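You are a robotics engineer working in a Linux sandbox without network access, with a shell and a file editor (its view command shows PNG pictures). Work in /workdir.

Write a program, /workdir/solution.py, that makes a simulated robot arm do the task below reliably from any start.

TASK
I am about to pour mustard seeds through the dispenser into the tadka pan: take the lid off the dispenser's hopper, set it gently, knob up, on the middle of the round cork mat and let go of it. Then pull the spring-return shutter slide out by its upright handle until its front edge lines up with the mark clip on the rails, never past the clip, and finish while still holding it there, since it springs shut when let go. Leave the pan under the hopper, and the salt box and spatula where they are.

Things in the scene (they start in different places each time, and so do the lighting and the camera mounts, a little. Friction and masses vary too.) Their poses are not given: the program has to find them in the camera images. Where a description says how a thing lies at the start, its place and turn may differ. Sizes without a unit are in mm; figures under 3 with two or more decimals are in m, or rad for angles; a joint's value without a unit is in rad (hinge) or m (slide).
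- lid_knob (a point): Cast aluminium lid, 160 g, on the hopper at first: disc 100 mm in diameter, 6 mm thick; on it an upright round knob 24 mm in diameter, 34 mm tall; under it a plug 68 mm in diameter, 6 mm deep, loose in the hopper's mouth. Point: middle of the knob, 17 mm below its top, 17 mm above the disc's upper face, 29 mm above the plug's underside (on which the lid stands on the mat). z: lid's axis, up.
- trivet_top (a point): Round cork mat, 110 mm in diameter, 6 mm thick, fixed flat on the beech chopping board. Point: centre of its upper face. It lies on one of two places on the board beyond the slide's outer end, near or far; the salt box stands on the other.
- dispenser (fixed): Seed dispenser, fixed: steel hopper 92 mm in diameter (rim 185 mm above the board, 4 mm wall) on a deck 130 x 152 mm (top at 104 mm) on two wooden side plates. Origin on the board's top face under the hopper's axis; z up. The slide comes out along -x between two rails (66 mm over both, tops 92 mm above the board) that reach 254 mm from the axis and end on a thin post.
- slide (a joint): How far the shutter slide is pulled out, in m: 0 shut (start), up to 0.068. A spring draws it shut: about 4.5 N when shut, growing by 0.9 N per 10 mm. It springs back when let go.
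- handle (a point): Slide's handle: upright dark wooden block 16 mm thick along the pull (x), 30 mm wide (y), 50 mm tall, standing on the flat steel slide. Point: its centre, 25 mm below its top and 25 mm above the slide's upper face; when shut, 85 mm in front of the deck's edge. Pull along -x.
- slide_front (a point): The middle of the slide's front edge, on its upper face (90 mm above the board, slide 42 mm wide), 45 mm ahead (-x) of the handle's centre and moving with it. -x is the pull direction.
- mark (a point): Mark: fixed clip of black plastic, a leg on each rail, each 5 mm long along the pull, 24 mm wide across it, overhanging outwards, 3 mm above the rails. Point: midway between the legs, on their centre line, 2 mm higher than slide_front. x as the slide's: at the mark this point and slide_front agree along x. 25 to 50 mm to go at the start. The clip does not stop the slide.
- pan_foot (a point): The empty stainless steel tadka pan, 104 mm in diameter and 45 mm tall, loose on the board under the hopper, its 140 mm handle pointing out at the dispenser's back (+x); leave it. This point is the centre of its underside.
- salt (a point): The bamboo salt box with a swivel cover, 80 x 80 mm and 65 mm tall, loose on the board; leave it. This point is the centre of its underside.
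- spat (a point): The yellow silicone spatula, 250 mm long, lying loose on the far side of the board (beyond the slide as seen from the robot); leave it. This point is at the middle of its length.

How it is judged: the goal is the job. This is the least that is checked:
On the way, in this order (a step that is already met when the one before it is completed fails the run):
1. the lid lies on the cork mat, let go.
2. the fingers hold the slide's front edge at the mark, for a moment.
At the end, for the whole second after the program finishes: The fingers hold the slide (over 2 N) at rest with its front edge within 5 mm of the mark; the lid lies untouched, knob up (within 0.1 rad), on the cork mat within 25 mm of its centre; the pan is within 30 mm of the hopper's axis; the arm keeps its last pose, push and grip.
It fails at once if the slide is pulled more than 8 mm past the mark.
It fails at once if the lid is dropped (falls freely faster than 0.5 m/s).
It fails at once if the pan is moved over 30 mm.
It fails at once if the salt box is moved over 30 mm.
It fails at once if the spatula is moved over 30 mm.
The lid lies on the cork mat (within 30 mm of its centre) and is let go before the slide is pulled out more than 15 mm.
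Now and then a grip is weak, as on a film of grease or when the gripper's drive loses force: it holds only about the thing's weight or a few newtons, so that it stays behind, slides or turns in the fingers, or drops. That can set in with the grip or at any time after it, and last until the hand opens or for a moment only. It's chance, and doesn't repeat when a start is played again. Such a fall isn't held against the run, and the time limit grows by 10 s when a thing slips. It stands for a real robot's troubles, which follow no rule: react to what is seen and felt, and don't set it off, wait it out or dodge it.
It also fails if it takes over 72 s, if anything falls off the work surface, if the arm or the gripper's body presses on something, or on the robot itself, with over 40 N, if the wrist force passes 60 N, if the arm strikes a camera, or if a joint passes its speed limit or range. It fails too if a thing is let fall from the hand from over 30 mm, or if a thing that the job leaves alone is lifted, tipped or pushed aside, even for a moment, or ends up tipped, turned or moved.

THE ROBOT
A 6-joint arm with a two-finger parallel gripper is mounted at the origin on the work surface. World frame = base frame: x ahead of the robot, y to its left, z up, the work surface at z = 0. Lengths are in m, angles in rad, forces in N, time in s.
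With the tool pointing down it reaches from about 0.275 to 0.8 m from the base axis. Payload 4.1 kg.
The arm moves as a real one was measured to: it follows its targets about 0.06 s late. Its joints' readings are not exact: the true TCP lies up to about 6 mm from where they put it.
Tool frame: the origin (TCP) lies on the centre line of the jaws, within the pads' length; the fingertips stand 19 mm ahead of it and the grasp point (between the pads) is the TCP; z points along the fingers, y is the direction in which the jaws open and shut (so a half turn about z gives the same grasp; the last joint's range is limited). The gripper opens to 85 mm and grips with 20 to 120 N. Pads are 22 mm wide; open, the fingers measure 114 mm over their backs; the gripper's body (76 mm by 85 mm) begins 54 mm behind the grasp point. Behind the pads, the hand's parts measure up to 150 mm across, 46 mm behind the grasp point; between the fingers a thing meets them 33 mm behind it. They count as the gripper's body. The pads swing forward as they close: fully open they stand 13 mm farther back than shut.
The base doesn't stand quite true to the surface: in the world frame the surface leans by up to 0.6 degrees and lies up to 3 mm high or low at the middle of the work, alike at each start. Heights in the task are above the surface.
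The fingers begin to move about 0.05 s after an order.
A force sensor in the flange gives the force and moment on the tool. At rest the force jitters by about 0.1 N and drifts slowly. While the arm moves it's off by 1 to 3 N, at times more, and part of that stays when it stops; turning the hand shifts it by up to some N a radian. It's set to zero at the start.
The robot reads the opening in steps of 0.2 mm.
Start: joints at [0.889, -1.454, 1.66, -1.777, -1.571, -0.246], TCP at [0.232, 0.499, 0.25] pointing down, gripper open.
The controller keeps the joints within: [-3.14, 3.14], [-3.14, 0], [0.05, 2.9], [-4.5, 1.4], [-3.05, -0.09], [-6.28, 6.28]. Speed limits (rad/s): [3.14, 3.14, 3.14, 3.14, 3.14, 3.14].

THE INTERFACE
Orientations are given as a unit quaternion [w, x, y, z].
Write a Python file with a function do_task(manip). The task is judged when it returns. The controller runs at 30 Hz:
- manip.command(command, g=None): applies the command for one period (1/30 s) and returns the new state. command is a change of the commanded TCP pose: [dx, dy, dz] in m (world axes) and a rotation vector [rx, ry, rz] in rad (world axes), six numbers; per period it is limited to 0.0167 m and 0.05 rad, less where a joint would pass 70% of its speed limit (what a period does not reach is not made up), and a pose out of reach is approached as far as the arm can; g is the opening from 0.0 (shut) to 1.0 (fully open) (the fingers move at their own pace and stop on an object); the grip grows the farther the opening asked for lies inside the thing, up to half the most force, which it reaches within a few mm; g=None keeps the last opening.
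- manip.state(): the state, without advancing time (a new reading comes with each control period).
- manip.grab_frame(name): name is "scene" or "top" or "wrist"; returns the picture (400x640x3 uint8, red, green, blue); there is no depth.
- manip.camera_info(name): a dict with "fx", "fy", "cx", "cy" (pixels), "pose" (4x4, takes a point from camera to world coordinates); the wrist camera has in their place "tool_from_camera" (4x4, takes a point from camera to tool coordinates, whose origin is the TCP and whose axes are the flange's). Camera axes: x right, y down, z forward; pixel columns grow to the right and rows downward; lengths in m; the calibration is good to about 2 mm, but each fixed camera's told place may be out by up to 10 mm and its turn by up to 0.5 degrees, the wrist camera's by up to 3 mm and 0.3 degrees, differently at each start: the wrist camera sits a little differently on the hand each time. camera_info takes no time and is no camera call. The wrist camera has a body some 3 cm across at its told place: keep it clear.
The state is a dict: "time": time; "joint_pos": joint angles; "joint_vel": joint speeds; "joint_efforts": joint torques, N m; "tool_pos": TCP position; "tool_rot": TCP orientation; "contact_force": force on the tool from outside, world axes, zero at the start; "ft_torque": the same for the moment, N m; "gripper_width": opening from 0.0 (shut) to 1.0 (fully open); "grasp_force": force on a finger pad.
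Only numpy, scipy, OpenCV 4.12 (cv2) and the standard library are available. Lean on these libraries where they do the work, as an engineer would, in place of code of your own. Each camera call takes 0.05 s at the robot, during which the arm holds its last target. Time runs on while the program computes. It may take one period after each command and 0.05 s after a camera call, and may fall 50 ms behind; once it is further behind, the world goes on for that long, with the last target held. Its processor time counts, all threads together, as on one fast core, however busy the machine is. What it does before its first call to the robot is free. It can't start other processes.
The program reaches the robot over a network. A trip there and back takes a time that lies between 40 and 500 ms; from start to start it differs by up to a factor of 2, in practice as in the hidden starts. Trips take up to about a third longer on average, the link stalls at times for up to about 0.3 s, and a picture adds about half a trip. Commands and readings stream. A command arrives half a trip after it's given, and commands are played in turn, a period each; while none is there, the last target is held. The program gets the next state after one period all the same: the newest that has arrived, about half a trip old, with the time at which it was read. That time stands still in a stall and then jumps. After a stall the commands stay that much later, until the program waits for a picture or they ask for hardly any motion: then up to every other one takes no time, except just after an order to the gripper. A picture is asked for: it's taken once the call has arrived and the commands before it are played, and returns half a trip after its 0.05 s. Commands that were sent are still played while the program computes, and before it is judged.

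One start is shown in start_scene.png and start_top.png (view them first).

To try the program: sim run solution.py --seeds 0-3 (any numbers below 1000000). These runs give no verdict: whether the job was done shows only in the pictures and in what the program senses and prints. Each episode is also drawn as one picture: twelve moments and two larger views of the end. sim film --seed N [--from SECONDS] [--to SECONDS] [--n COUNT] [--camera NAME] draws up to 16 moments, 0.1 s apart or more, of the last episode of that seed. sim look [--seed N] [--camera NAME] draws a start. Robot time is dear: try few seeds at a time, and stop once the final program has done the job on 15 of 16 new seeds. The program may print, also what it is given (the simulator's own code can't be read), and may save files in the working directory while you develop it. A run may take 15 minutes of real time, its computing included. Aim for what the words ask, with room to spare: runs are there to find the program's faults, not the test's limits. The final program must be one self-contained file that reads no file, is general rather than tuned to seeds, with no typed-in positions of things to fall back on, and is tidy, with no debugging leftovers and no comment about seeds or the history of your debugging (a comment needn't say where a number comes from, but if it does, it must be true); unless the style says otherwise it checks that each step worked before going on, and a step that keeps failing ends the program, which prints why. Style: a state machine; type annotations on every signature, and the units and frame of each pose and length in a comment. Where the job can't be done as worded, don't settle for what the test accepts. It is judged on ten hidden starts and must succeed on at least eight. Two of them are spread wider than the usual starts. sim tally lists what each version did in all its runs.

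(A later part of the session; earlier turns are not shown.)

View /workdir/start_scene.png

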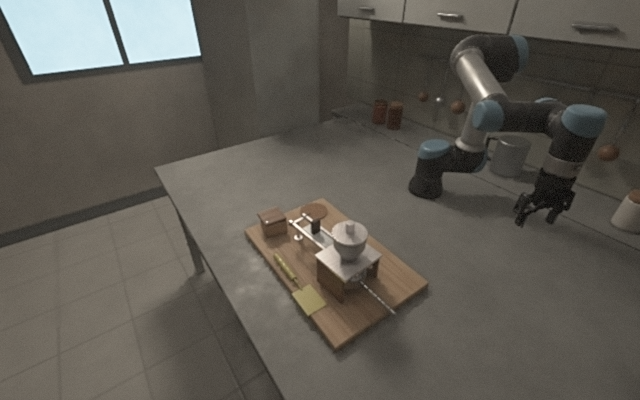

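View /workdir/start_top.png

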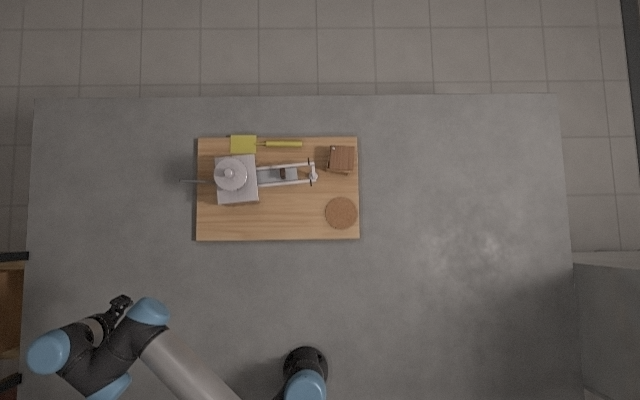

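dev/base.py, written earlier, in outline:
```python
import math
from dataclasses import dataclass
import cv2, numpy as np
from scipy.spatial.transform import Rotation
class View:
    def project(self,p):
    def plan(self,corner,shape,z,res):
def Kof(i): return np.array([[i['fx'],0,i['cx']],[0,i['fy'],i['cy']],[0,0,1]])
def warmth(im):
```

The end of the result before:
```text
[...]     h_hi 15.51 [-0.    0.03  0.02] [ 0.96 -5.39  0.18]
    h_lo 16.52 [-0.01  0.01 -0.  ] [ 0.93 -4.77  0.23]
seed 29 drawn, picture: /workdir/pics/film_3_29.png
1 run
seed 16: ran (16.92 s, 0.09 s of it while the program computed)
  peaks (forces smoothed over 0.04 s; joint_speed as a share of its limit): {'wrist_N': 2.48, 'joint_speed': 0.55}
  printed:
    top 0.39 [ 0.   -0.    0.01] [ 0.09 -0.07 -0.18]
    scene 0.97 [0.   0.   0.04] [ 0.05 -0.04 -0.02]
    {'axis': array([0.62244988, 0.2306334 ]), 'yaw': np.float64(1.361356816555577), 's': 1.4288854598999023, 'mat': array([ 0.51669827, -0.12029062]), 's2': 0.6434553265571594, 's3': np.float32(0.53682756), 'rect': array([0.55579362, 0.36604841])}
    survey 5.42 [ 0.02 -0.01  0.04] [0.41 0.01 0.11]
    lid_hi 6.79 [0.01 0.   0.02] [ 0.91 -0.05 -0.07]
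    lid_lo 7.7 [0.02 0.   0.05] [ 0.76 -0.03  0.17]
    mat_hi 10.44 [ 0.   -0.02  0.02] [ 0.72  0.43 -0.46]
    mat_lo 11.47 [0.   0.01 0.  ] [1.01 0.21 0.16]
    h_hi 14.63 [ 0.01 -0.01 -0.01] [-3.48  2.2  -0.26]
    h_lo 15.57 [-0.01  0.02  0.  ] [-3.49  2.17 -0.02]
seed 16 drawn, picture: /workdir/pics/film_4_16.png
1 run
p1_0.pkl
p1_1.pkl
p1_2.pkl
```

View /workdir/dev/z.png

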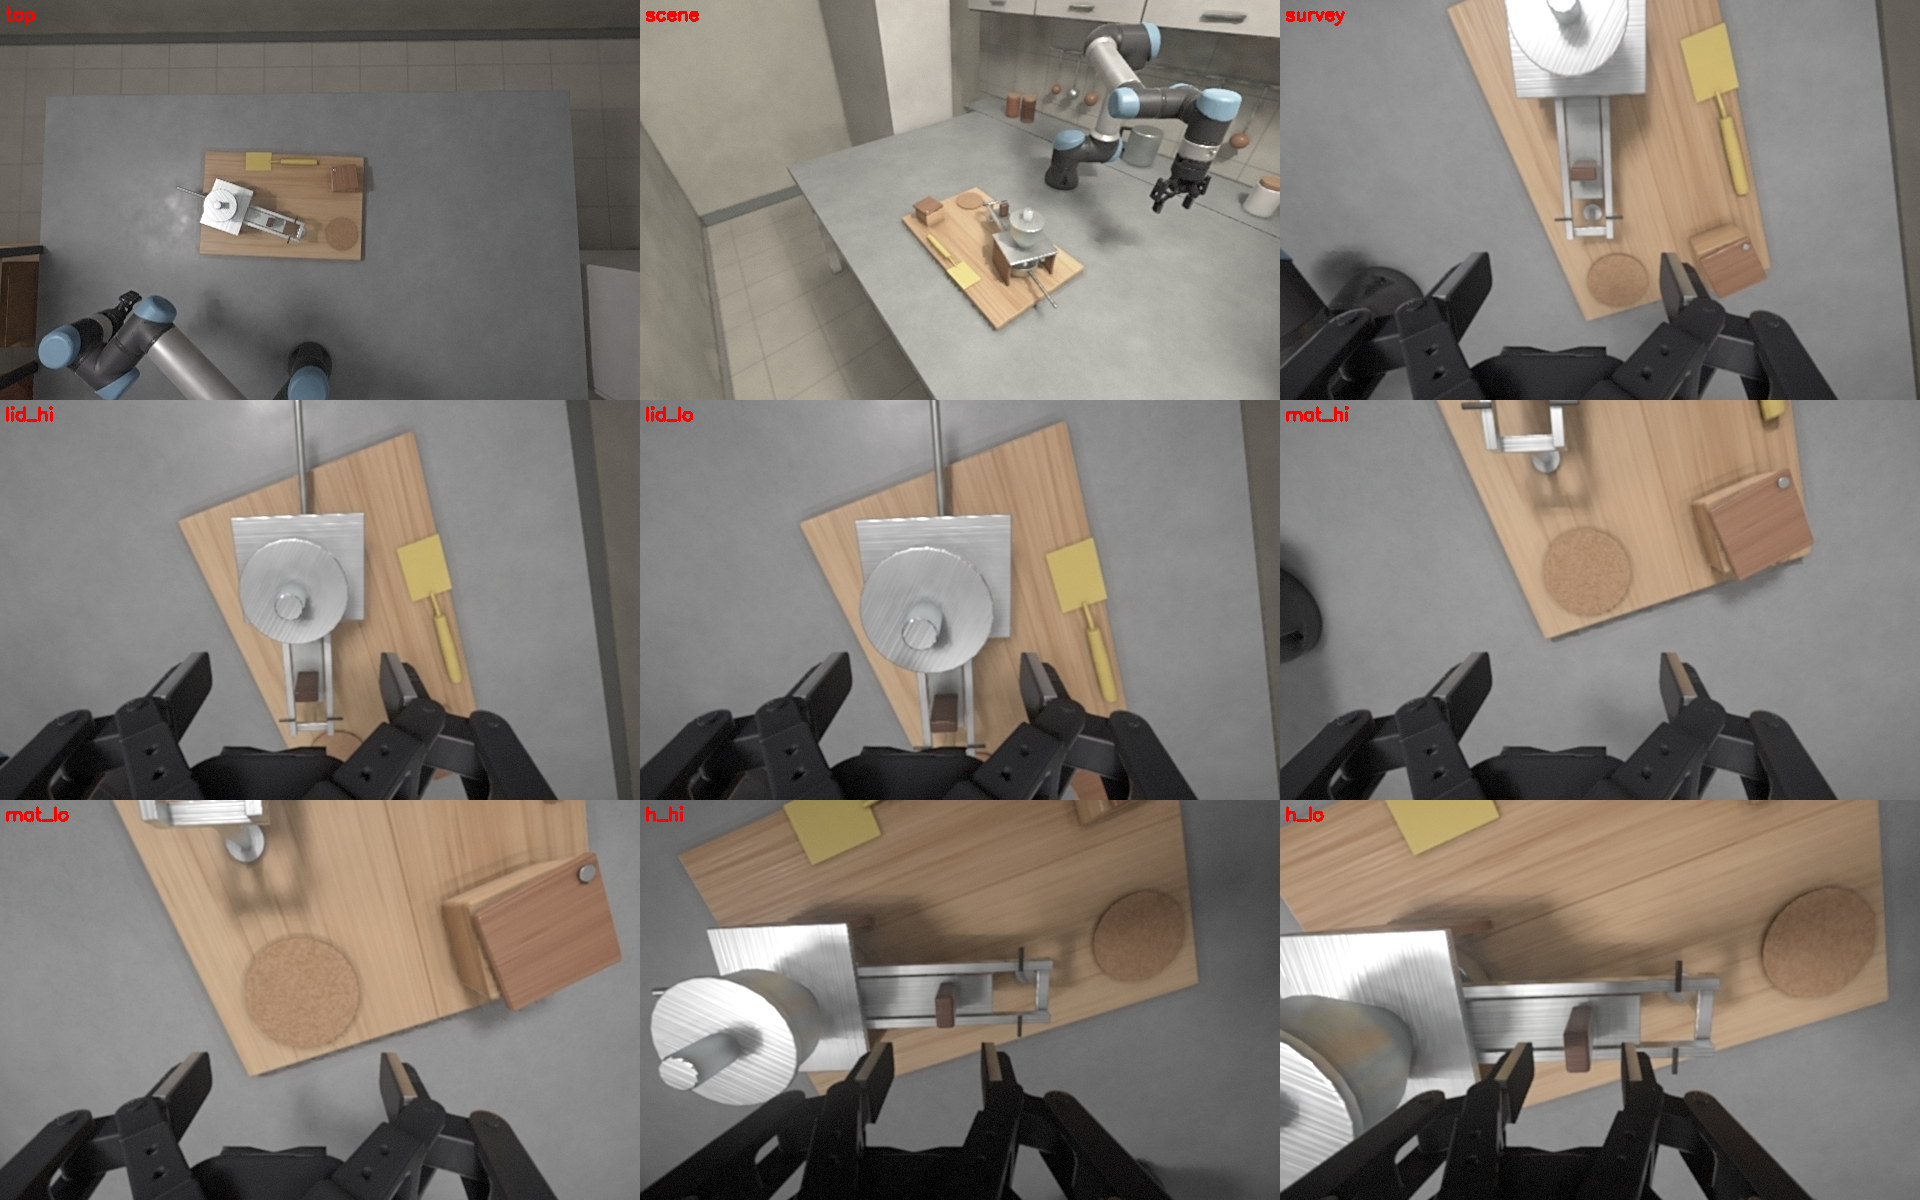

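```bash
cd /workdir; python3 - <<'E'
import pickle,cv2,numpy as np
D=[pickle.load(open(f'dev/data/p1_{i}.pkl','rb'))['pics'] for i in range(3)]
rows=[]
for d in D:
    a=d['lid_lo']['image'][110:310,190:400]; b=d['mat_lo']['image'][90:290,190:400]; c=d['h_lo']['image'][110:310,210:470]
    rows.append(np.hstack([a,b,c]))
cv2.imwrite('dev/z.png',cv2.resize(np.vstack(rows)[...,::-1],None,fx=2.8,fy=2.8,interpolation=cv2.INTER_CUBIC))
E
```

View /workdir/dev/z.png

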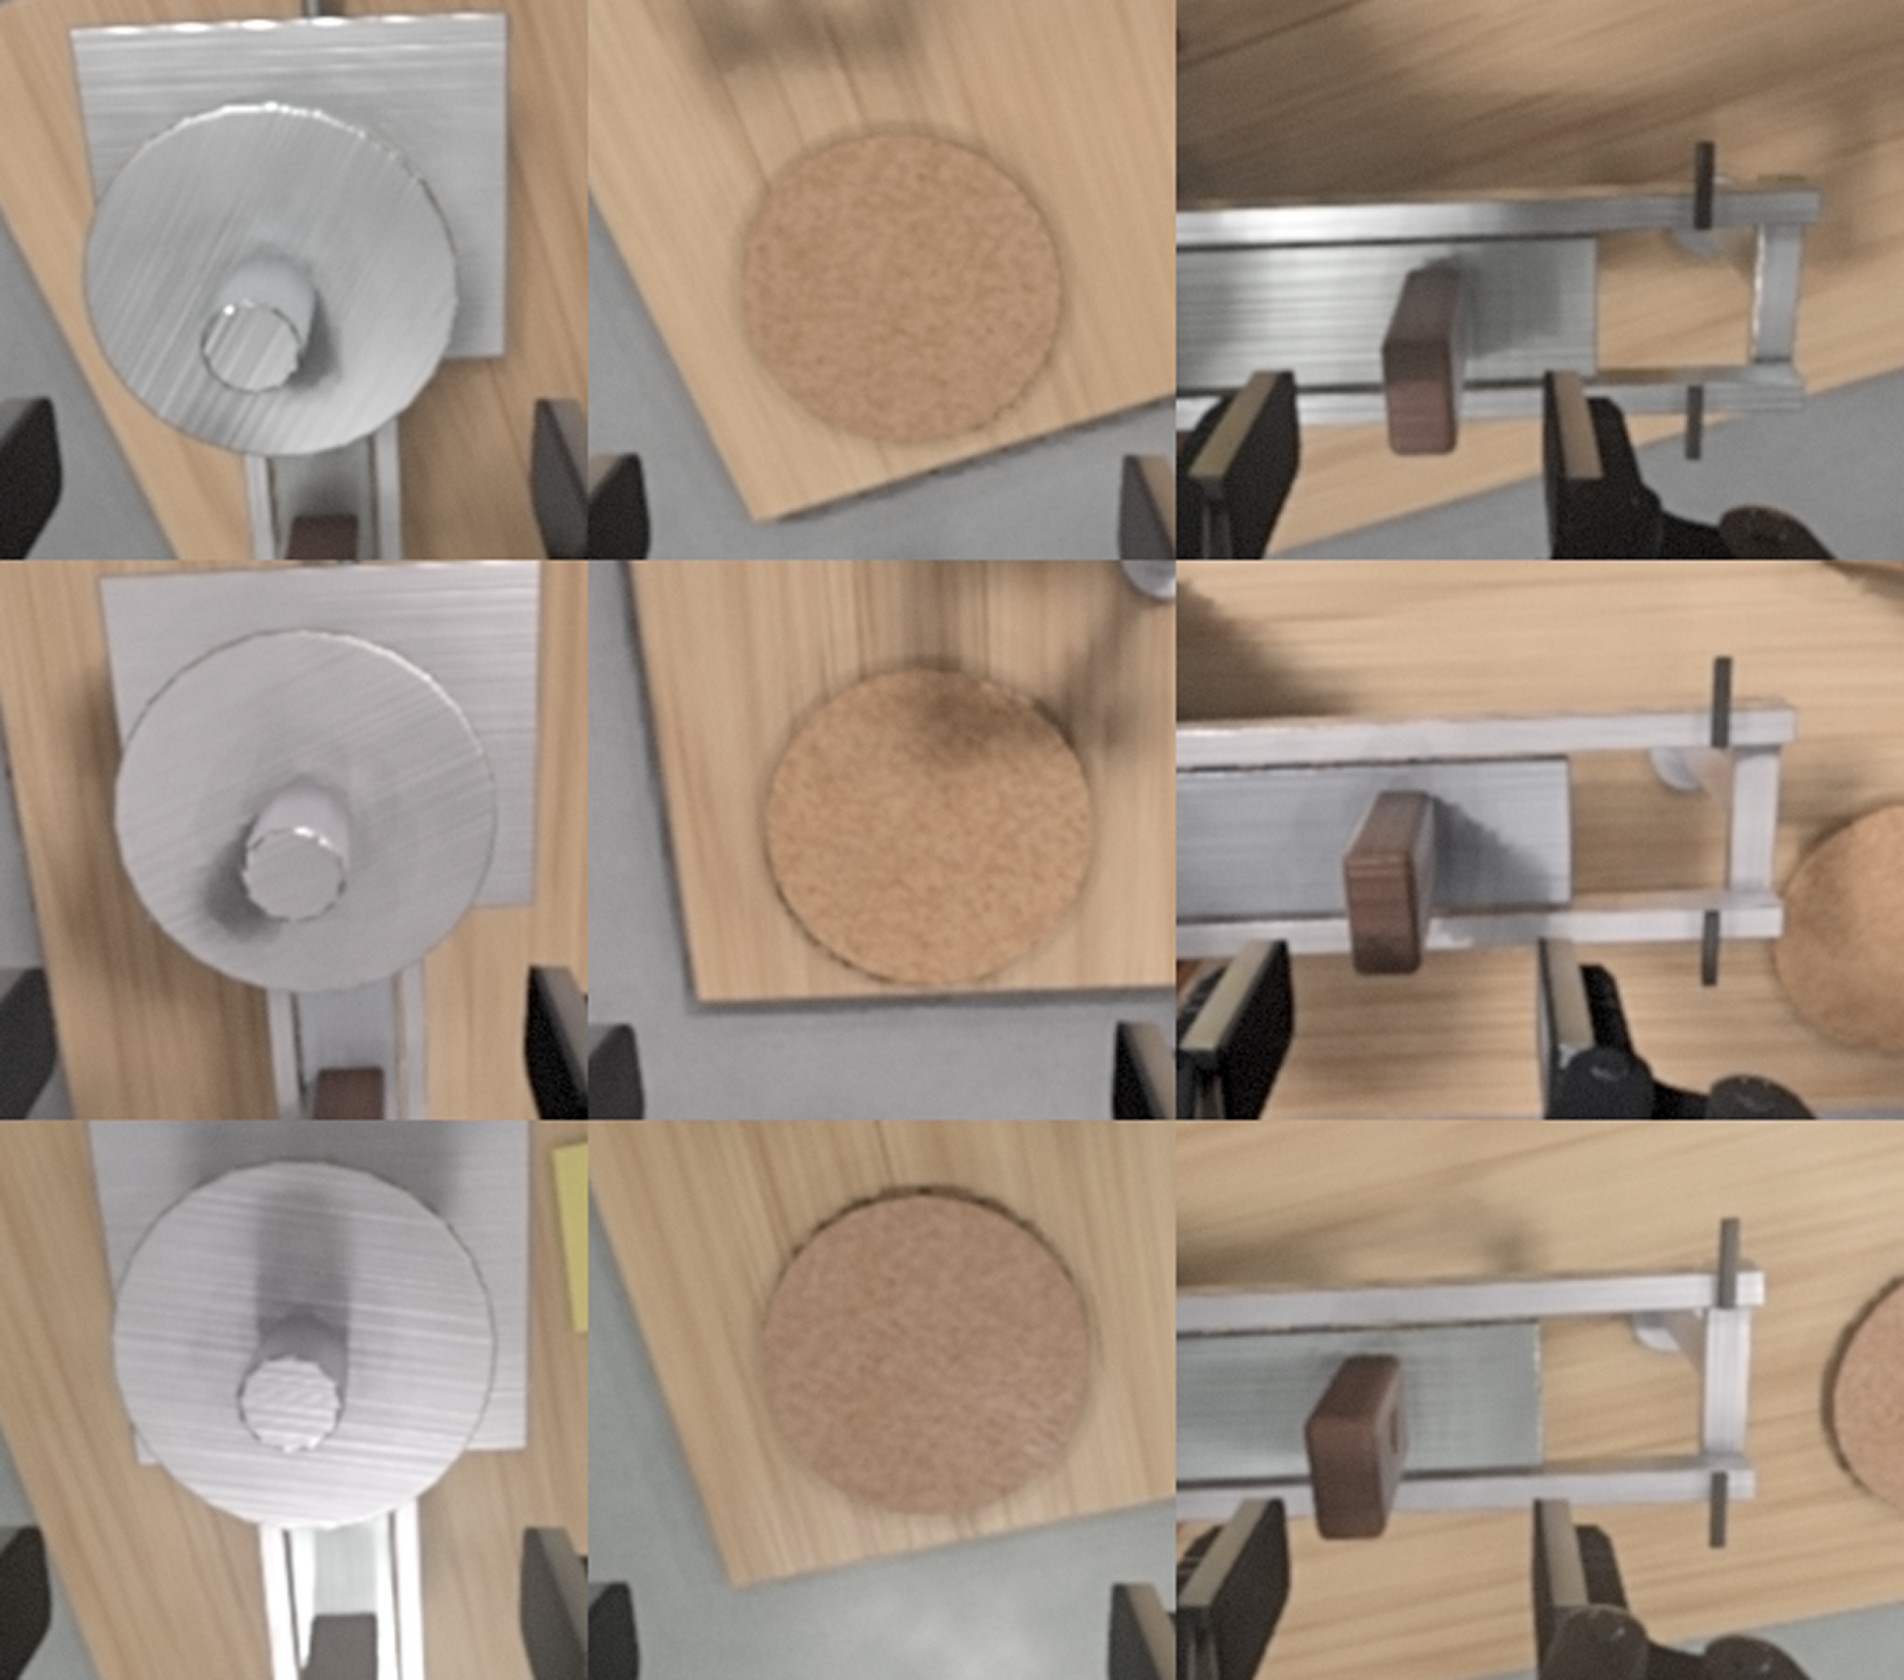

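```bash
cd /workdir; cat > dev/vis.py <<'E'
import cv2, numpy as np
from dataclasses import dataclass
from scipy.spatial.transform import Rotation
from scipy.optimize import least_squares
from scipy.ndimage import gaussian_filter1d
cv2.setNumThreads(1)
def frame(pos,rot=None):
    T=np.eye(4); T[:3,3]=pos
    if rot is not None: T[:3,:3]=rot.as_matrix()
    return T
def apply(T,p): return np.asarray(p)@T[:3,:3].T+T[:3,3]
@dataclass
class View:
    image: np.ndarray
    K: np.ndarray
    pose: np.ndarray
    rows: float=400
    def project(self,p):
        c=(np.asarray(p)-self.pose[:3,3])@self.pose[:3,:3]
        return (c@self.K.T)[...,:2]/c[...,2:]
    def plan(self,T,half,res):
        n=2*round(half/res)+1
        c=np.linalg.inv(self.pose)@T
        H=self.K@c[:3,[0,1,3]]@np.array([[res,0,-(n//2)*res],[0,res,-(n//2)*res],[0,0,1]])
        return cv2.warpPerspective(self.image,H,(n,n),flags=cv2.INTER_LINEAR|cv2.WARP_INVERSE_MAP,borderMode=cv2.BORDER_REPLICATE)
def ring(r,z,n):
    a=np.linspace(0,2*np.pi,n,endpoint=False); c,s=np.cos(a),np.sin(a)
    return np.stack([np.c_[r*c,r*s,z+0*a],np.c_[-s,c,0*a]])
def seg(a,b,step=0.004):
    a,b=np.array(a,float),np.array(b,float); L=np.linalg.norm(b-a); p=np.linspace(a,b,int(L/step)+2)
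    return np.stack([p,np.broadcast_to((b-a)/L,p.shape)])
def snap(v,T,o,reach):
    p=v.project(apply(T,o[0])); t=v.project(apply(T,o[0]+1e-3*o[1]))-p; t/=np.linalg.norm(t,axis=1,keepdims=True); n=t[:,::-1]*[1,-1]
    s=np.arange(-reach-3,reach+3.01,0.5); al=np.arange(-2,3)
    q=(p[:,None,None]+al[:,None,None]*t[:,None,None]+s[:,None]*n[:,None,None]).astype(np.float32)
    strip=cv2.remap(np.sqrt(v.image.astype(np.float32)),q.reshape(len(p),-1,2),None,cv2.INTER_LINEAR,borderMode=cv2.BORDER_REPLICATE).reshape(len(p),5,-1,3).mean(1)
    e=gaussian_filter1d((gaussian_filter1d(strip,1.0,axis=1,order=1)**2).sum(-1),1.6,axis=1)**.5*2
    w=(e*np.exp(-.5*(s/reach)**2))
    k=np.argmax(np.where(abs(s)<=reach,np.where((e>=np.roll(e,1,1))&(e>=np.roll(e,-1,1)),w,0),-1),1); i=np.arange(len(p))
    a,b,c=e[i,k-1],e[i,k],e[i,k+1]
    off=s[k]+0.5*np.clip(.5*(a-c)/np.minimum(a-2*b+c,-1e-9),-.5,.5)
    seen=(p[:,0]>4)&(p[:,0]<636)&(p[:,1]>4)&(p[:,1]<v.rows)
    ok=seen&(b>=a)&(b>=c)&(b>0.12)
    return p+off[:,None]*n,n,ok,seen,b
def fit(views,o,place,x0,sig,reaches=(6,4,2.5,2.5)):
    x=x0=np.array(x0,float)
    for reach in reaches:
        S=[snap(v,place(x),o,reach) for v in views]
        def res(x):
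            P=apply(place(x),o[0])
            return np.concatenate([((v.project(P)-q)*n).sum(1)[ok] for v,(q,n,ok,_,_) in zip(views,S)]+[(x-x0)/sig])
        r=least_squares(res,x,loss='cauchy',f_scale=reach/4,x_scale=sig,max_nfev=12); x=r.x
    e=r.fun[:-len(x)]
    return x,(abs(e)<1).sum()/max(1,sum(s[3].sum() for s in S)),np.median(abs(e))
def ring_map(v,T,half,radius,res=0.002):
    L=cv2.GaussianBlur(np.log(v.plan(T,half+radius+.01,res).astype(np.float32)+8),(0,0),0.8)
    gx=cv2.Sobel(L,-1,1,0)/8; gy=cv2.Sobel(L,-1,0,1)/8
    m=(gx*gx+gy*gy).sum(-1)+0.015**2
    a=(gx*gx-gy*gy).sum(-1)/m; b=(2*gx*gy).sum(-1)/m
    h=round((radius+.01)/res); g=np.mgrid[-h:h+1,-h:h+1]*res; r=np.hypot(*g); th=np.arctan2(g[0],g[1])
    w=np.exp(-((r-radius)/res)**2/2); w/=w.sum()
    return cv2.matchTemplate(a,np.float32(w*np.cos(2*th)),cv2.TM_CCORR)+cv2.matchTemplate(b,np.float32(w*np.sin(2*th)),cv2.TM_CCORR)
def find_ring(v,c,half,radius,dzs):
    best=(-1,)
    for dz in dzs:
        T=frame(np.array(c)+[0,0,dz]); m=ring_map(v,T,half,radius); _,s,_,loc=cv2.minMaxLoc(m)
        if s>best[0]: best=(s,apply(T,[*((np.array(loc)-len(m)//2)*.002),0]))
    return best
def draw(v,T,o,im=None,f=3):
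    if im is None: im=cv2.resize(v.image[...,::-1],None,fx=f,fy=f,interpolation=cv2.INTER_CUBIC)
    for p in v.project(apply(T,o[0])): cv2.circle(im,np.int32((p+.5)*f),1,(0,0,255),-1)
    return im
E
cat > dev/t_fit.py <<'E'
import sys,time,pickle; sys.path.insert(0,'/workdir/dev')
from vis import *
import base
np.set_printoptions(precision=1,suppress=True)
LID=np.concatenate([ring(.0497,0,90),ring(.0117,.034,24)],1); MAT=ring(.055,0,90)
DISP=np.concatenate([seg([-.07,y,.092],[-.25,y,.092]) for y in (-.033,.033)]+[seg([-.065,-.072,.104],[-.065,.072,.104]),seg([.065,-.072,.104],[.065,.072,.104])]+[seg([-.06,y,.104],[.06,y,.104]) for y in (-.076,.076)]+[seg([-.195,-.018,.09],[-.195,.018,.09],.002)]+[seg([-.254,y-.003,.092],[-.254,y+.003,.092],.002) for y in (-.028,.028)],1)
out=[]
for i in range(3):
    d=pickle.load(open(f'/workdir/dev/data/p1_{i}.pkl','rb'))['pics']
    V={k:View(p['image'],p['K'],p['pose'],400) for k,p in d.items()}
    r=base.coarse(base.View(d['top']['image'],d['top']['K'],d['top']['pose'])); print(r['axis']*1e3,r['mat']*1e3)
    for ks in (['lid_hi'],['lid_lo'],['lid_hi','lid_lo'],['lid_lo','survey'],['h_hi']):
        t=time.time(); s,c=find_ring(V[ks[0]],[*r['axis'],.21],.04,.05,np.arange(-.02,.021,.008))
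        x,sup,e=fit([V[k] for k in ks],LID,frame,c,np.ones(3)*.02); print(ks,round(s,2),c*1e3,x*1e3,round(sup,2),round(e,2),round(time.time()-t,2))
        if ks==['lid_lo']: lid=x
    for ks in (['mat_hi'],['mat_lo'],['mat_hi','mat_lo'],['mat_lo','h_lo'],['h_lo']):
        t=time.time(); s,c=find_ring(V[ks[0]],[*r['mat'],.026],.04,.055,np.arange(-.02,.021,.008))
        x,sup,e=fit([V[k] for k in ks],MAT,frame,c,np.ones(3)*.02); print(ks,round(s,2),c*1e3,x*1e3,round(sup,2),round(e,2),round(time.time()-t,2))
    pl=lambda x: frame(x[:3],Rotation.from_euler('z',x[3]))
    for ks in (['survey'],['lid_hi'],['lid_lo'],['h_hi'],['h_lo']):
        x,sup,e=fit([V[k] for k in ks],DISP,pl,[*(lid-[0,0,.191]),r['yaw']],np.array([.02,.02,.02,.1]),(10,6,4,2.5,2.5)); print(ks,x[:3]*1e3,np.degrees(x[3]).round(2),round(sup,2),round(e,2))
        if ks[0] in('h_hi',): out.append(draw(V[ks[0]],pl(x),DISP)[250:900,100:1400])
        if ks[0] in('survey',): out.append(draw(V[ks[0]],pl(x),DISP)[150:800,600:1200])
cv2.imwrite('/workdir/dev/z.png',np.vstack([np.hstack(out[i:i+2]) for i in (0,2,4)]))
E
python3 dev/t_fit.py
```

View /workdir/dev/z.png

```text
[546.8 255.9] [ 452.8 -108.8]
['lid_hi'] 0.68 [534.8 257.9 206. ] [536.9 259.1 211.8] 0.8 0.35 0.03
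['lid_lo'] 0.67 [532.8 255.9 206. ] [535.9 259.1 213.1] 0.75 0.43 0.03
['lid_hi', 'lid_lo'] 0.68 [534.8 257.9 206. ] [536.7 259.1 212. ] 0.69 0.52 0.04
['lid_lo', 'survey'] 0.67 [532.8 255.9 206. ] [535.9 259.1 213. ] 0.58 0.55 0.05
['h_hi'] 0.84 [528.8 269.9 206. ] [530.6 263.8 210.9] 0.82 0.2 0.03
['mat_hi'] 0.8 [ 448.8 -110.8   46. ] [ 449.8 -109.    48. ] 0.77 0.54 0.03
['mat_lo'] 0.82 [ 450.8 -108.8   46. ] [ 450.7 -108.4   43.7] 0.68 0.62 0.03
['mat_hi', 'mat_lo'] 0.8 [ 448.8 -110.8   46. ] [ 449.1 -109.    42.9] 0.56 0.9 0.04
['mat_lo', 'h_lo'] 0.82 [ 450.8 -108.8   46. ] [ 447.8 -111.2   38.4] 0.59 0.76 0.04
['h_lo'] 0.82 [ 452.8 -104.8   46. ] [ 446.7 -112.6   36.7] 0.66 0.63 0.03
['survey'] [535.2 262.4  18.7] 71.27 0.86 0.26
['lid_hi'] [536.3 260.7  21. ] 71.45 0.71 0.38
['lid_lo'] [535.1 261.6  32.3] 71.67 0.53 0.39
['h_hi'] [530.8 262.8  23.2] 71.29 0.67 0.44
['h_lo'] [530.7 262.4  25.2] 71.55 0.62 0.52
[562.4 138.9] [ 505.4 -199.9]
['lid_hi'] 0.63 [560.4 144.9 206. ] [560.9 146.4 214. ] 0.81 0.49 0.03
['lid_lo'] 0.64 [558.4 142.9 206. ] [560.8 146.5 214.3] 0.74 0.51 0.03
['lid_hi', 'lid_lo'] 0.63 [560.4 144.9 206. ] [560.8 146.5 214.3] 0.77 0.48 0.04
['lid_lo', 'survey'] 0.64 [558.4 142.9 206. ] [560.3 146.7 214.1] 0.59 0.58 0.04
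['h_hi'] 0.42 [554.4 150.9 214. ] [554.2 149.3 215.4] 0.74 0.45 0.03
['mat_hi'] 0.61 [ 507.4 -195.9   46. ] [ 510.6 -193.    53. ] 0.81 0.37 0.03
['mat_lo'] 0.63 [ 509.4 -193.9   46. ] [ 511.8 -194.5   45.5] 0.63 0.6 0.03
['mat_hi', 'mat_lo'] 0.61 [ 507.4 -195.9   46. ] [ 511.2 -198.2   40.8] 0.61 0.79 0.04
['mat_lo', 'h_lo'] 0.63 [ 509.4 -193.9   46. ] [ 511.6 -193.3   40.6] 0.66 0.68 0.04
['h_lo'] 0.56 [ 509.4 -195.9   38. ] [ 512.7 -191.7   42.9] 0.73 0.5 0.03
['survey'] [558.8 144.7  22.9] 95.26 0.92 0.25
['lid_hi'] [561.2 143.4  20.9] 95.33 0.8 0.38
['lid_lo'] [561.6 143.5  20.2] 95.32 0.66 0.37
['h_hi'] [555.3 146.   23.3] 95.27 0.68 0.37
['h_lo'] [555.4 145.   21. ] 95.1 0.63 0.63
[622.4 230.6] [ 516.7 -120.3]
['lid_hi'] 0.55 [622.4 242.6 206. ] [623.2 244.7 213. ] 0.7 0.55 0.02
['lid_lo'] 0.6 [622.4 242.6 206. ] [623.7 244.8 212.4] 0.75 0.46 0.03
['lid_hi', 'lid_lo'] 0.55 [622.4 242.6 206. ] [623.7 244.7 212.5] 0.71 0.52 0.03
['lid_lo', 'survey'] 0.6 [622.4 242.6 206. ] [623.8 245.  212.9] 0.66 0.51 0.03
['h_hi'] 0.33 [646.4 196.6 190. ] [646.4 193.  192.4] 0.29 0.87 0.03
['mat_hi'] 0.8 [ 524.7 -106.3   46. ] [ 524.1 -106.3   42.9] 0.78 0.42 0.02
['mat_lo'] 0.8 [ 524.7 -104.3   46. ] [ 524.4 -106.8   36.9] 0.74 0.38 0.02
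['mat_hi', 'mat_lo'] 0.8 [ 524.7 -106.3   46. ] [ 524.1 -106.5   38.6] 0.71 0.55 0.03
['mat_lo', 'h_lo'] 0.8 [ 524.7 -104.3   46. ] [ 524.4 -107.    35.4] 0.68 0.56 0.03
['h_lo'] 0.8 [530.7 -98.3  46. ] [ 527.5 -101.1   40.6] 0.78 0.45 0.02
['survey'] [619.9 244.5  17.6] 80.65 0.86 0.17
['lid_hi'] [621.2 242.4  18.6] 80.7 0.9 0.29
['lid_lo'] [621.3 242.6  19.7] 80.69 0.74 0.38
['h_hi'] [616.4 247.4  22.1] 80.72 0.77 0.4
['h_lo'] [617.6 247.3  24. ] 80.5 0.74 0.33
```

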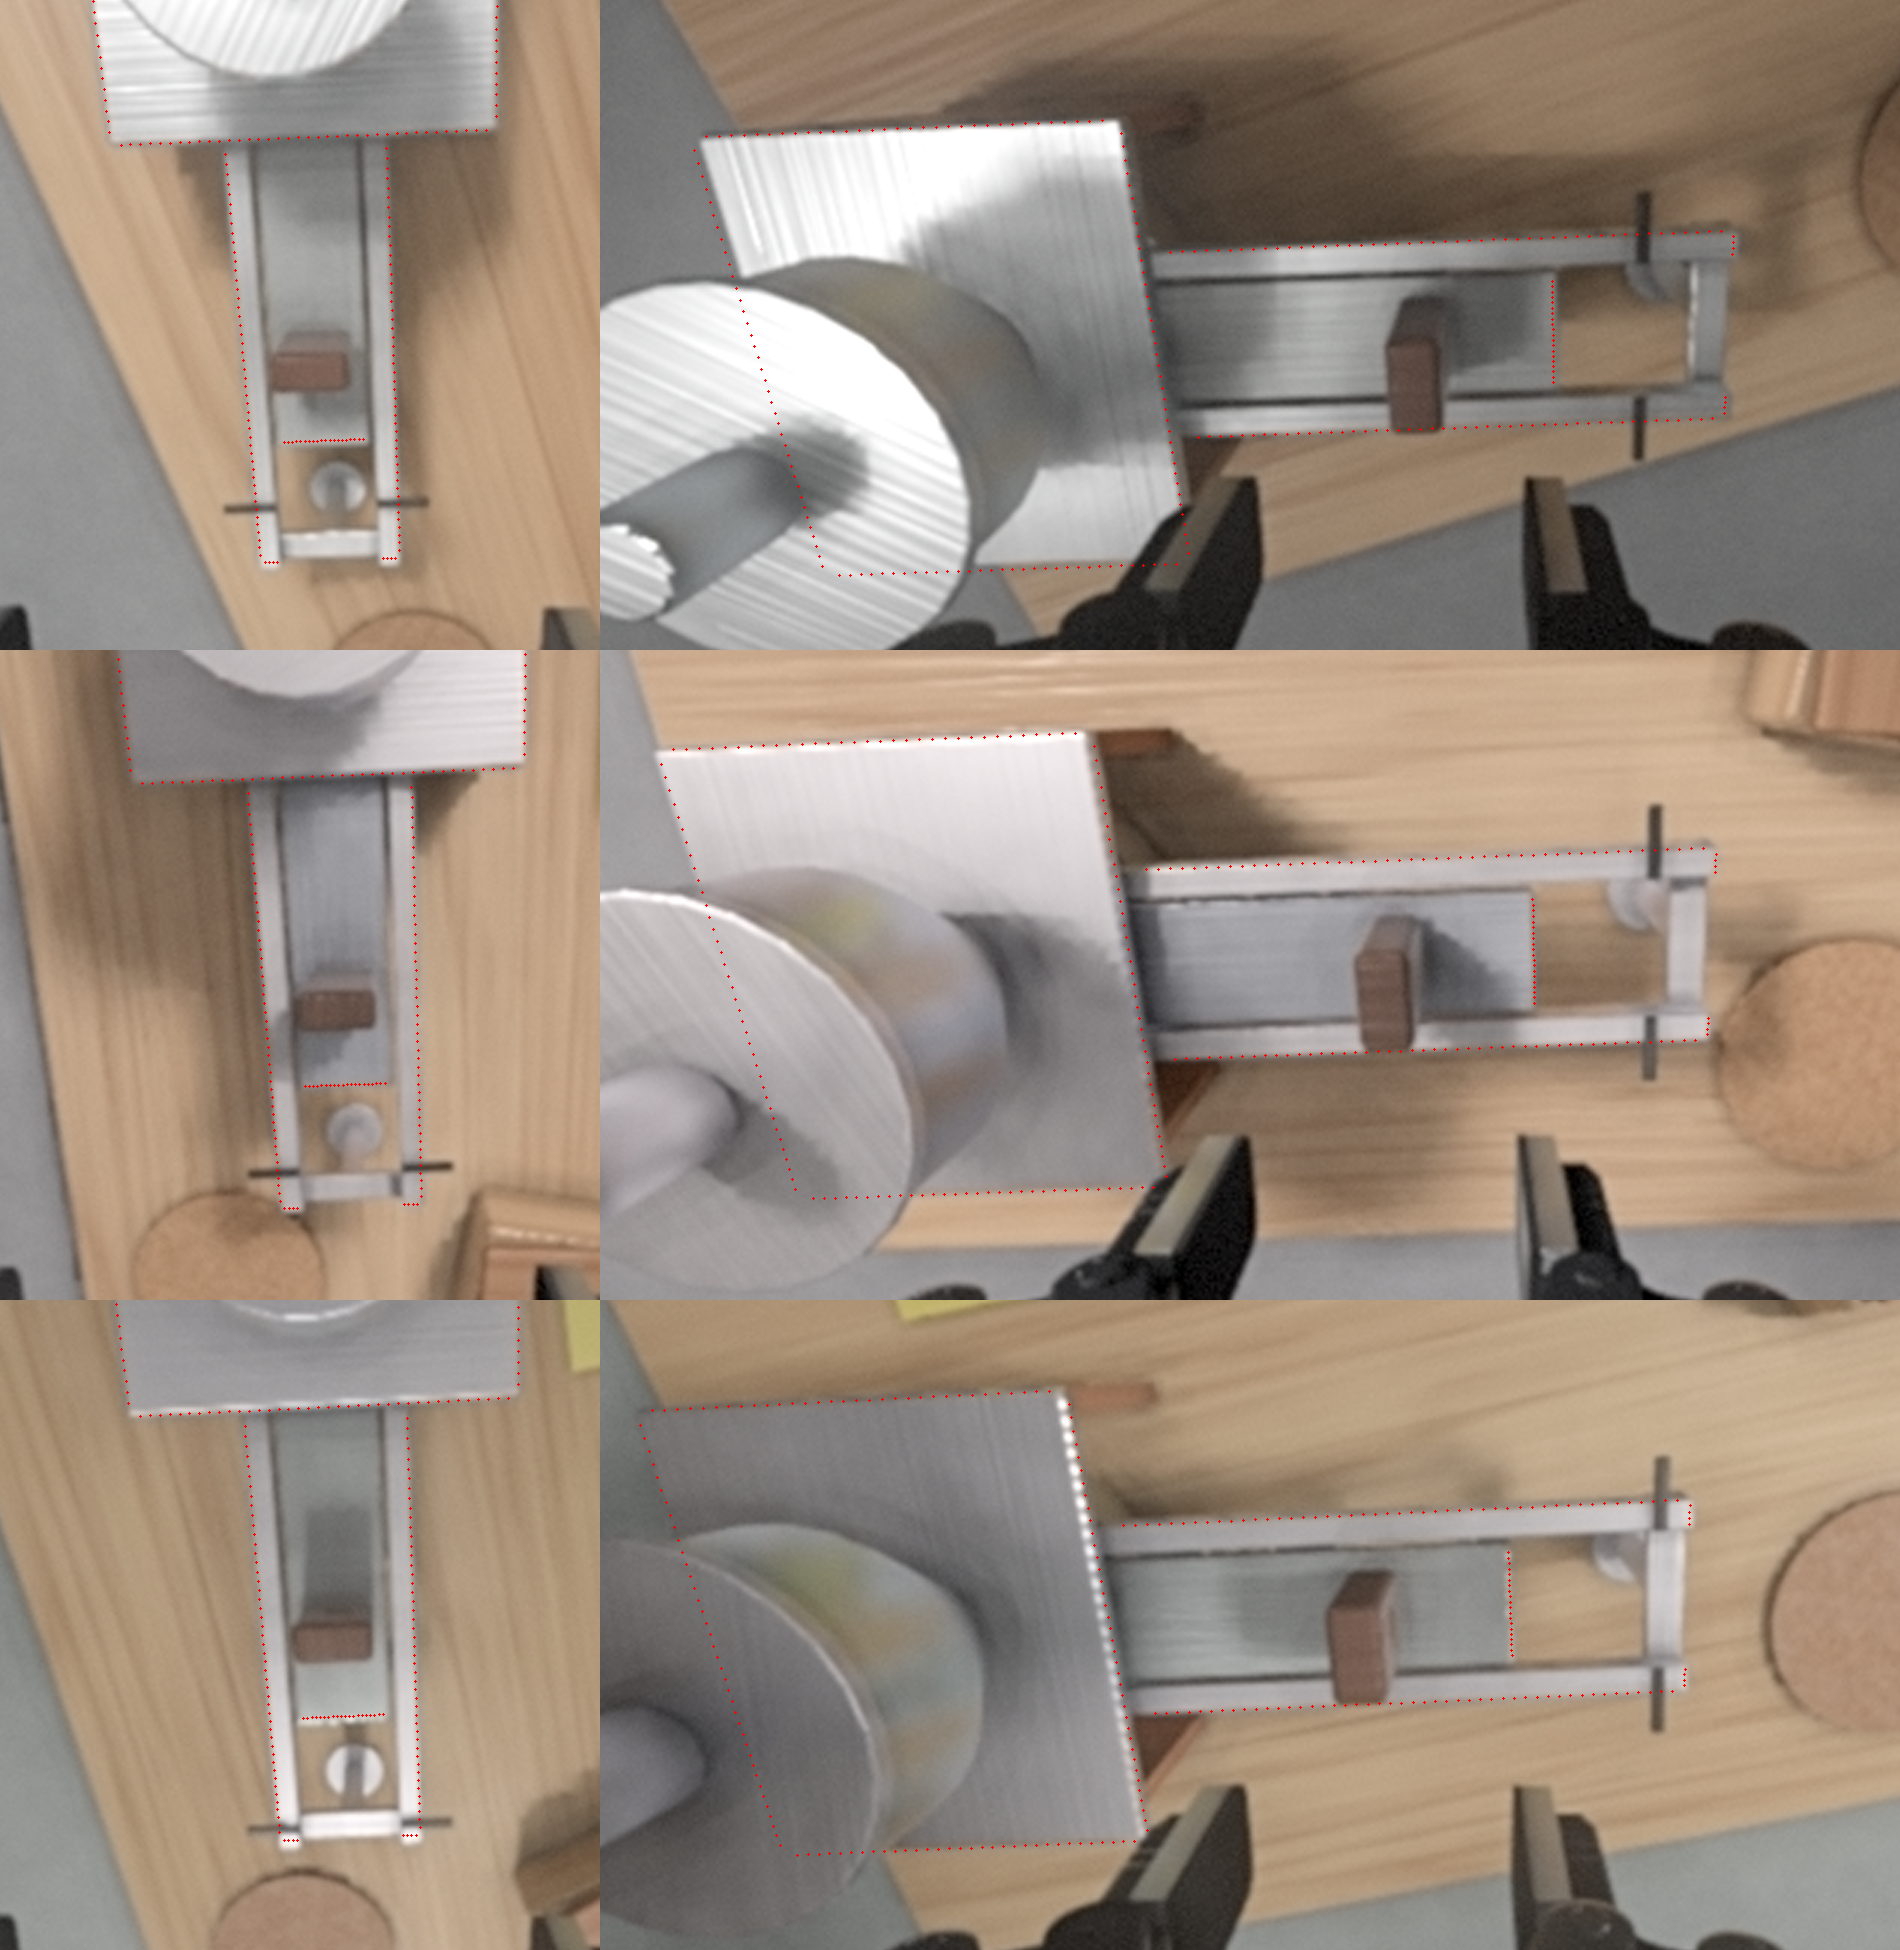

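```bash
cd /workdir; cat > dev/t_ba.py <<'E'
import sys,time,pickle,itertools; sys.path.insert(0,'/workdir/dev')
from vis import *
np.set_printoptions(precision=2,suppress=True)
for i in range(3):
    D=pickle.load(open(f'/workdir/dev/data/p1_{i}.pkl','rb')); d=D['pics']; TC=D['info']['wrist']['tool_from_camera']
    print(D['info']['wrist'])
    ks=[k for k in d if k not in('top','scene')]; K=d[ks[0]]['K']
    sift=cv2.SIFT_create(contrastThreshold=0.005); F={}
    for k in ks:
        g=cv2.cvtColor(d[k]['image'],cv2.COLOR_RGB2GRAY); m=np.ones_like(g); m[245:]=0
        kp,de=sift.detectAndCompute(g,m); F[k]=(np.array([p.pt for p in kp])-0.25,de)
    M=[]
    def rays(k,uv,x):
        n=(uv-K[:2,2]-x[8:10])/(K[0,0]*(1+x[6])); n=n*(1+x[7]*(n*n).sum(1,keepdims=True))
        P=d[k]['pose']@frame(x[:3]*1e-3,Rotation.from_rotvec(np.radians(x[3:6])))
        r=np.c_[n,np.ones(len(n))]@P[:3,:3].T; return P[:3,3],r/np.linalg.norm(r,axis=1,keepdims=True)
    def epi(a,b,ua,ub,x):
        oa,ra=rays(a,ua,x); ob,rb=rays(b,ub,x); t=ob-oa; t/=np.linalg.norm(t)
        n=np.cross(t,ra); m=np.cross(t,rb); return (n*rb).sum(1)/np.sqrt((n*n).sum(1)+(m*m).sum(1))*288
    for a,b in itertools.combinations(ks,2):
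        mm=[m for m,n in cv2.BFMatcher().knnMatch(F[a][1],F[b][1],k=2) if m.distance<.7*n.distance]
        if not mm: continue
        ua=F[a][0][[m.queryIdx for m in mm]]; ub=F[b][0][[m.trainIdx for m in mm]]
        e=epi(a,b,ua,ub,np.zeros(10)); ok=abs(e)<6
        if ok.sum()>5: M.append((a,b,ua[ok],ub[ok]))
    print([(a,b,len(u)) for a,b,u,_ in M])
    for sig in ([5,5,5,.5,.5,.5,1e-6,1e-6,1e-6,1e-6],[5,5,5,.5,.5,.5,.05,.1,1e-6,1e-6],[5,5,5,.5,.5,.5,.05,.1,5,5]):
        f=lambda x: np.concatenate([epi(*m,x) for m in M]+[x/sig*.3])
        r=least_squares(f,np.zeros(10),loss='cauchy',f_scale=.3,x_scale=sig); print(r.x[:6],r.x[6:8]*100,r.x[8:],np.median(abs(f(np.zeros(10)))).round(3),np.median(abs(r.fun)).round(3))
E
python3 dev/t_ba.py
```

```text
{'fx': 288.55770562739247, 'fy': 288.55770562739247, 'cx': 324.0249257890928, 'cy': 196.8478611686504, 'tool_from_camera': array([[ 0.  , -0.95, -0.31,  0.08],
       [ 1.  ,  0.  , -0.  ,  0.02],
       [ 0.  , -0.31,  0.95, -0.12],
       [ 0.  ,  0.  ,  0.  ,  1.  ]])}
[('survey', 'lid_hi', 37), ('survey', 'lid_lo', 37), ('survey', 'mat_hi', 6), ('survey', 'h_hi', 16), ('lid_hi', 'lid_lo', 138), ('lid_lo', 'h_hi', 10), ('mat_hi', 'mat_lo', 161), ('mat_hi', 'h_hi', 8), ('mat_hi', 'h_lo', 9), ('mat_lo', 'h_hi', 6), ('mat_lo', 'h_lo', 11), ('h_hi', 'h_lo', 81)]
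[-5.05 -0.23 -0.14 -0.22 -0.02  0.88] [ 0. -0.] [-0. -0.] 0.434 0.253
[-4.96 -0.84 -0.34 -0.09 -0.02  0.91] [ 1.02 -0.55] [0. 0.] 0.434 0.251
[-4.95 -0.81 -0.33 -0.15  0.    0.93] [ 1.25 -0.51] [0.16 0.59] 0.434 0.251
{'fx': 288.55770562739247, 'fy': 288.55770562739247, 'cx': 324.0249257890928, 'cy': 196.8478611686504, 'tool_from_camera': array([[ 0.  , -0.95, -0.31,  0.08],
       [ 1.  ,  0.  , -0.  ,  0.02],
       [ 0.  , -0.31,  0.95, -0.12],
       [ 0.  ,  0.  ,  0.  ,  1.  ]])}
[('survey', 'lid_hi', 44), ('survey', 'lid_lo', 44), ('survey', 'mat_hi', 11), ('survey', 'mat_lo', 9), ('survey', 'h_hi', 26), ('survey', 'h_lo', 10), ('lid_hi', 'lid_lo', 140), ('lid_lo', 'h_hi', 8), ('mat_hi', 'mat_lo', 169), ('mat_hi', 'h_hi', 47), ('mat_hi', 'h_lo', 33), ('mat_lo', 'h_hi', 26), ('mat_lo', 'h_lo', 30), ('h_hi', 'h_lo', 130)]
[-0.75 -2.53 -0.59 -0.08 -0.03  1.04] [ 0. -0.] [-0. -0.] 0.418 0.253
[-0.83 -2.97 -0.65 -0.03 -0.03  1.09] [ 0.41 -0.82] [-0. -0.] 0.418 0.258
[-0.8  -2.9  -0.64 -0.01 -0.21  1.05] [ 0.06 -0.61] [-1.01 -0.34] 0.418 0.257
{'fx': 288.55770562739247, 'fy': 288.55770562739247, 'cx': 324.0249257890928, 'cy': 196.8478611686504, 'tool_from_camera': array([[ 0.  , -0.95, -0.31,  0.08],
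       [ 1.  ,  0.  , -0.  ,  0.02],
       [ 0.  , -0.31,  0.95, -0.12],
       [ 0.  ,  0.  ,  0.  ,  1.  ]])}
[('survey', 'lid_hi', 49), ('survey', 'lid_lo', 46), ('survey', 'h_hi', 31), ('survey', 'h_lo', 22), ('lid_hi', 'lid_lo', 152), ('lid_hi', 'h_hi', 15), ('lid_hi', 'h_lo', 11), ('lid_lo', 'h_hi', 15), ('lid_lo', 'h_lo', 10), ('mat_hi', 'mat_lo', 161), ('mat_hi', 'h_hi', 37), ('mat_hi', 'h_lo', 53), ('mat_lo', 'h_hi', 29), ('mat_lo', 'h_lo', 55), ('h_hi', 'h_lo', 200)]
[-1.   -2.01 -0.6   0.11 -0.06  0.82] [ 0. -0.] [-0. -0.] 0.52 0.242
[-1.   -2.24 -0.64  0.26 -0.04  0.8 ] [ 0.98 -0.53] [-0.  0.] 0.52 0.239
[-0.96 -2.26 -0.65  0.22 -0.1   0.8 ] [ 1.   -0.53] [-0.35  0.24] 0.52 0.236
```

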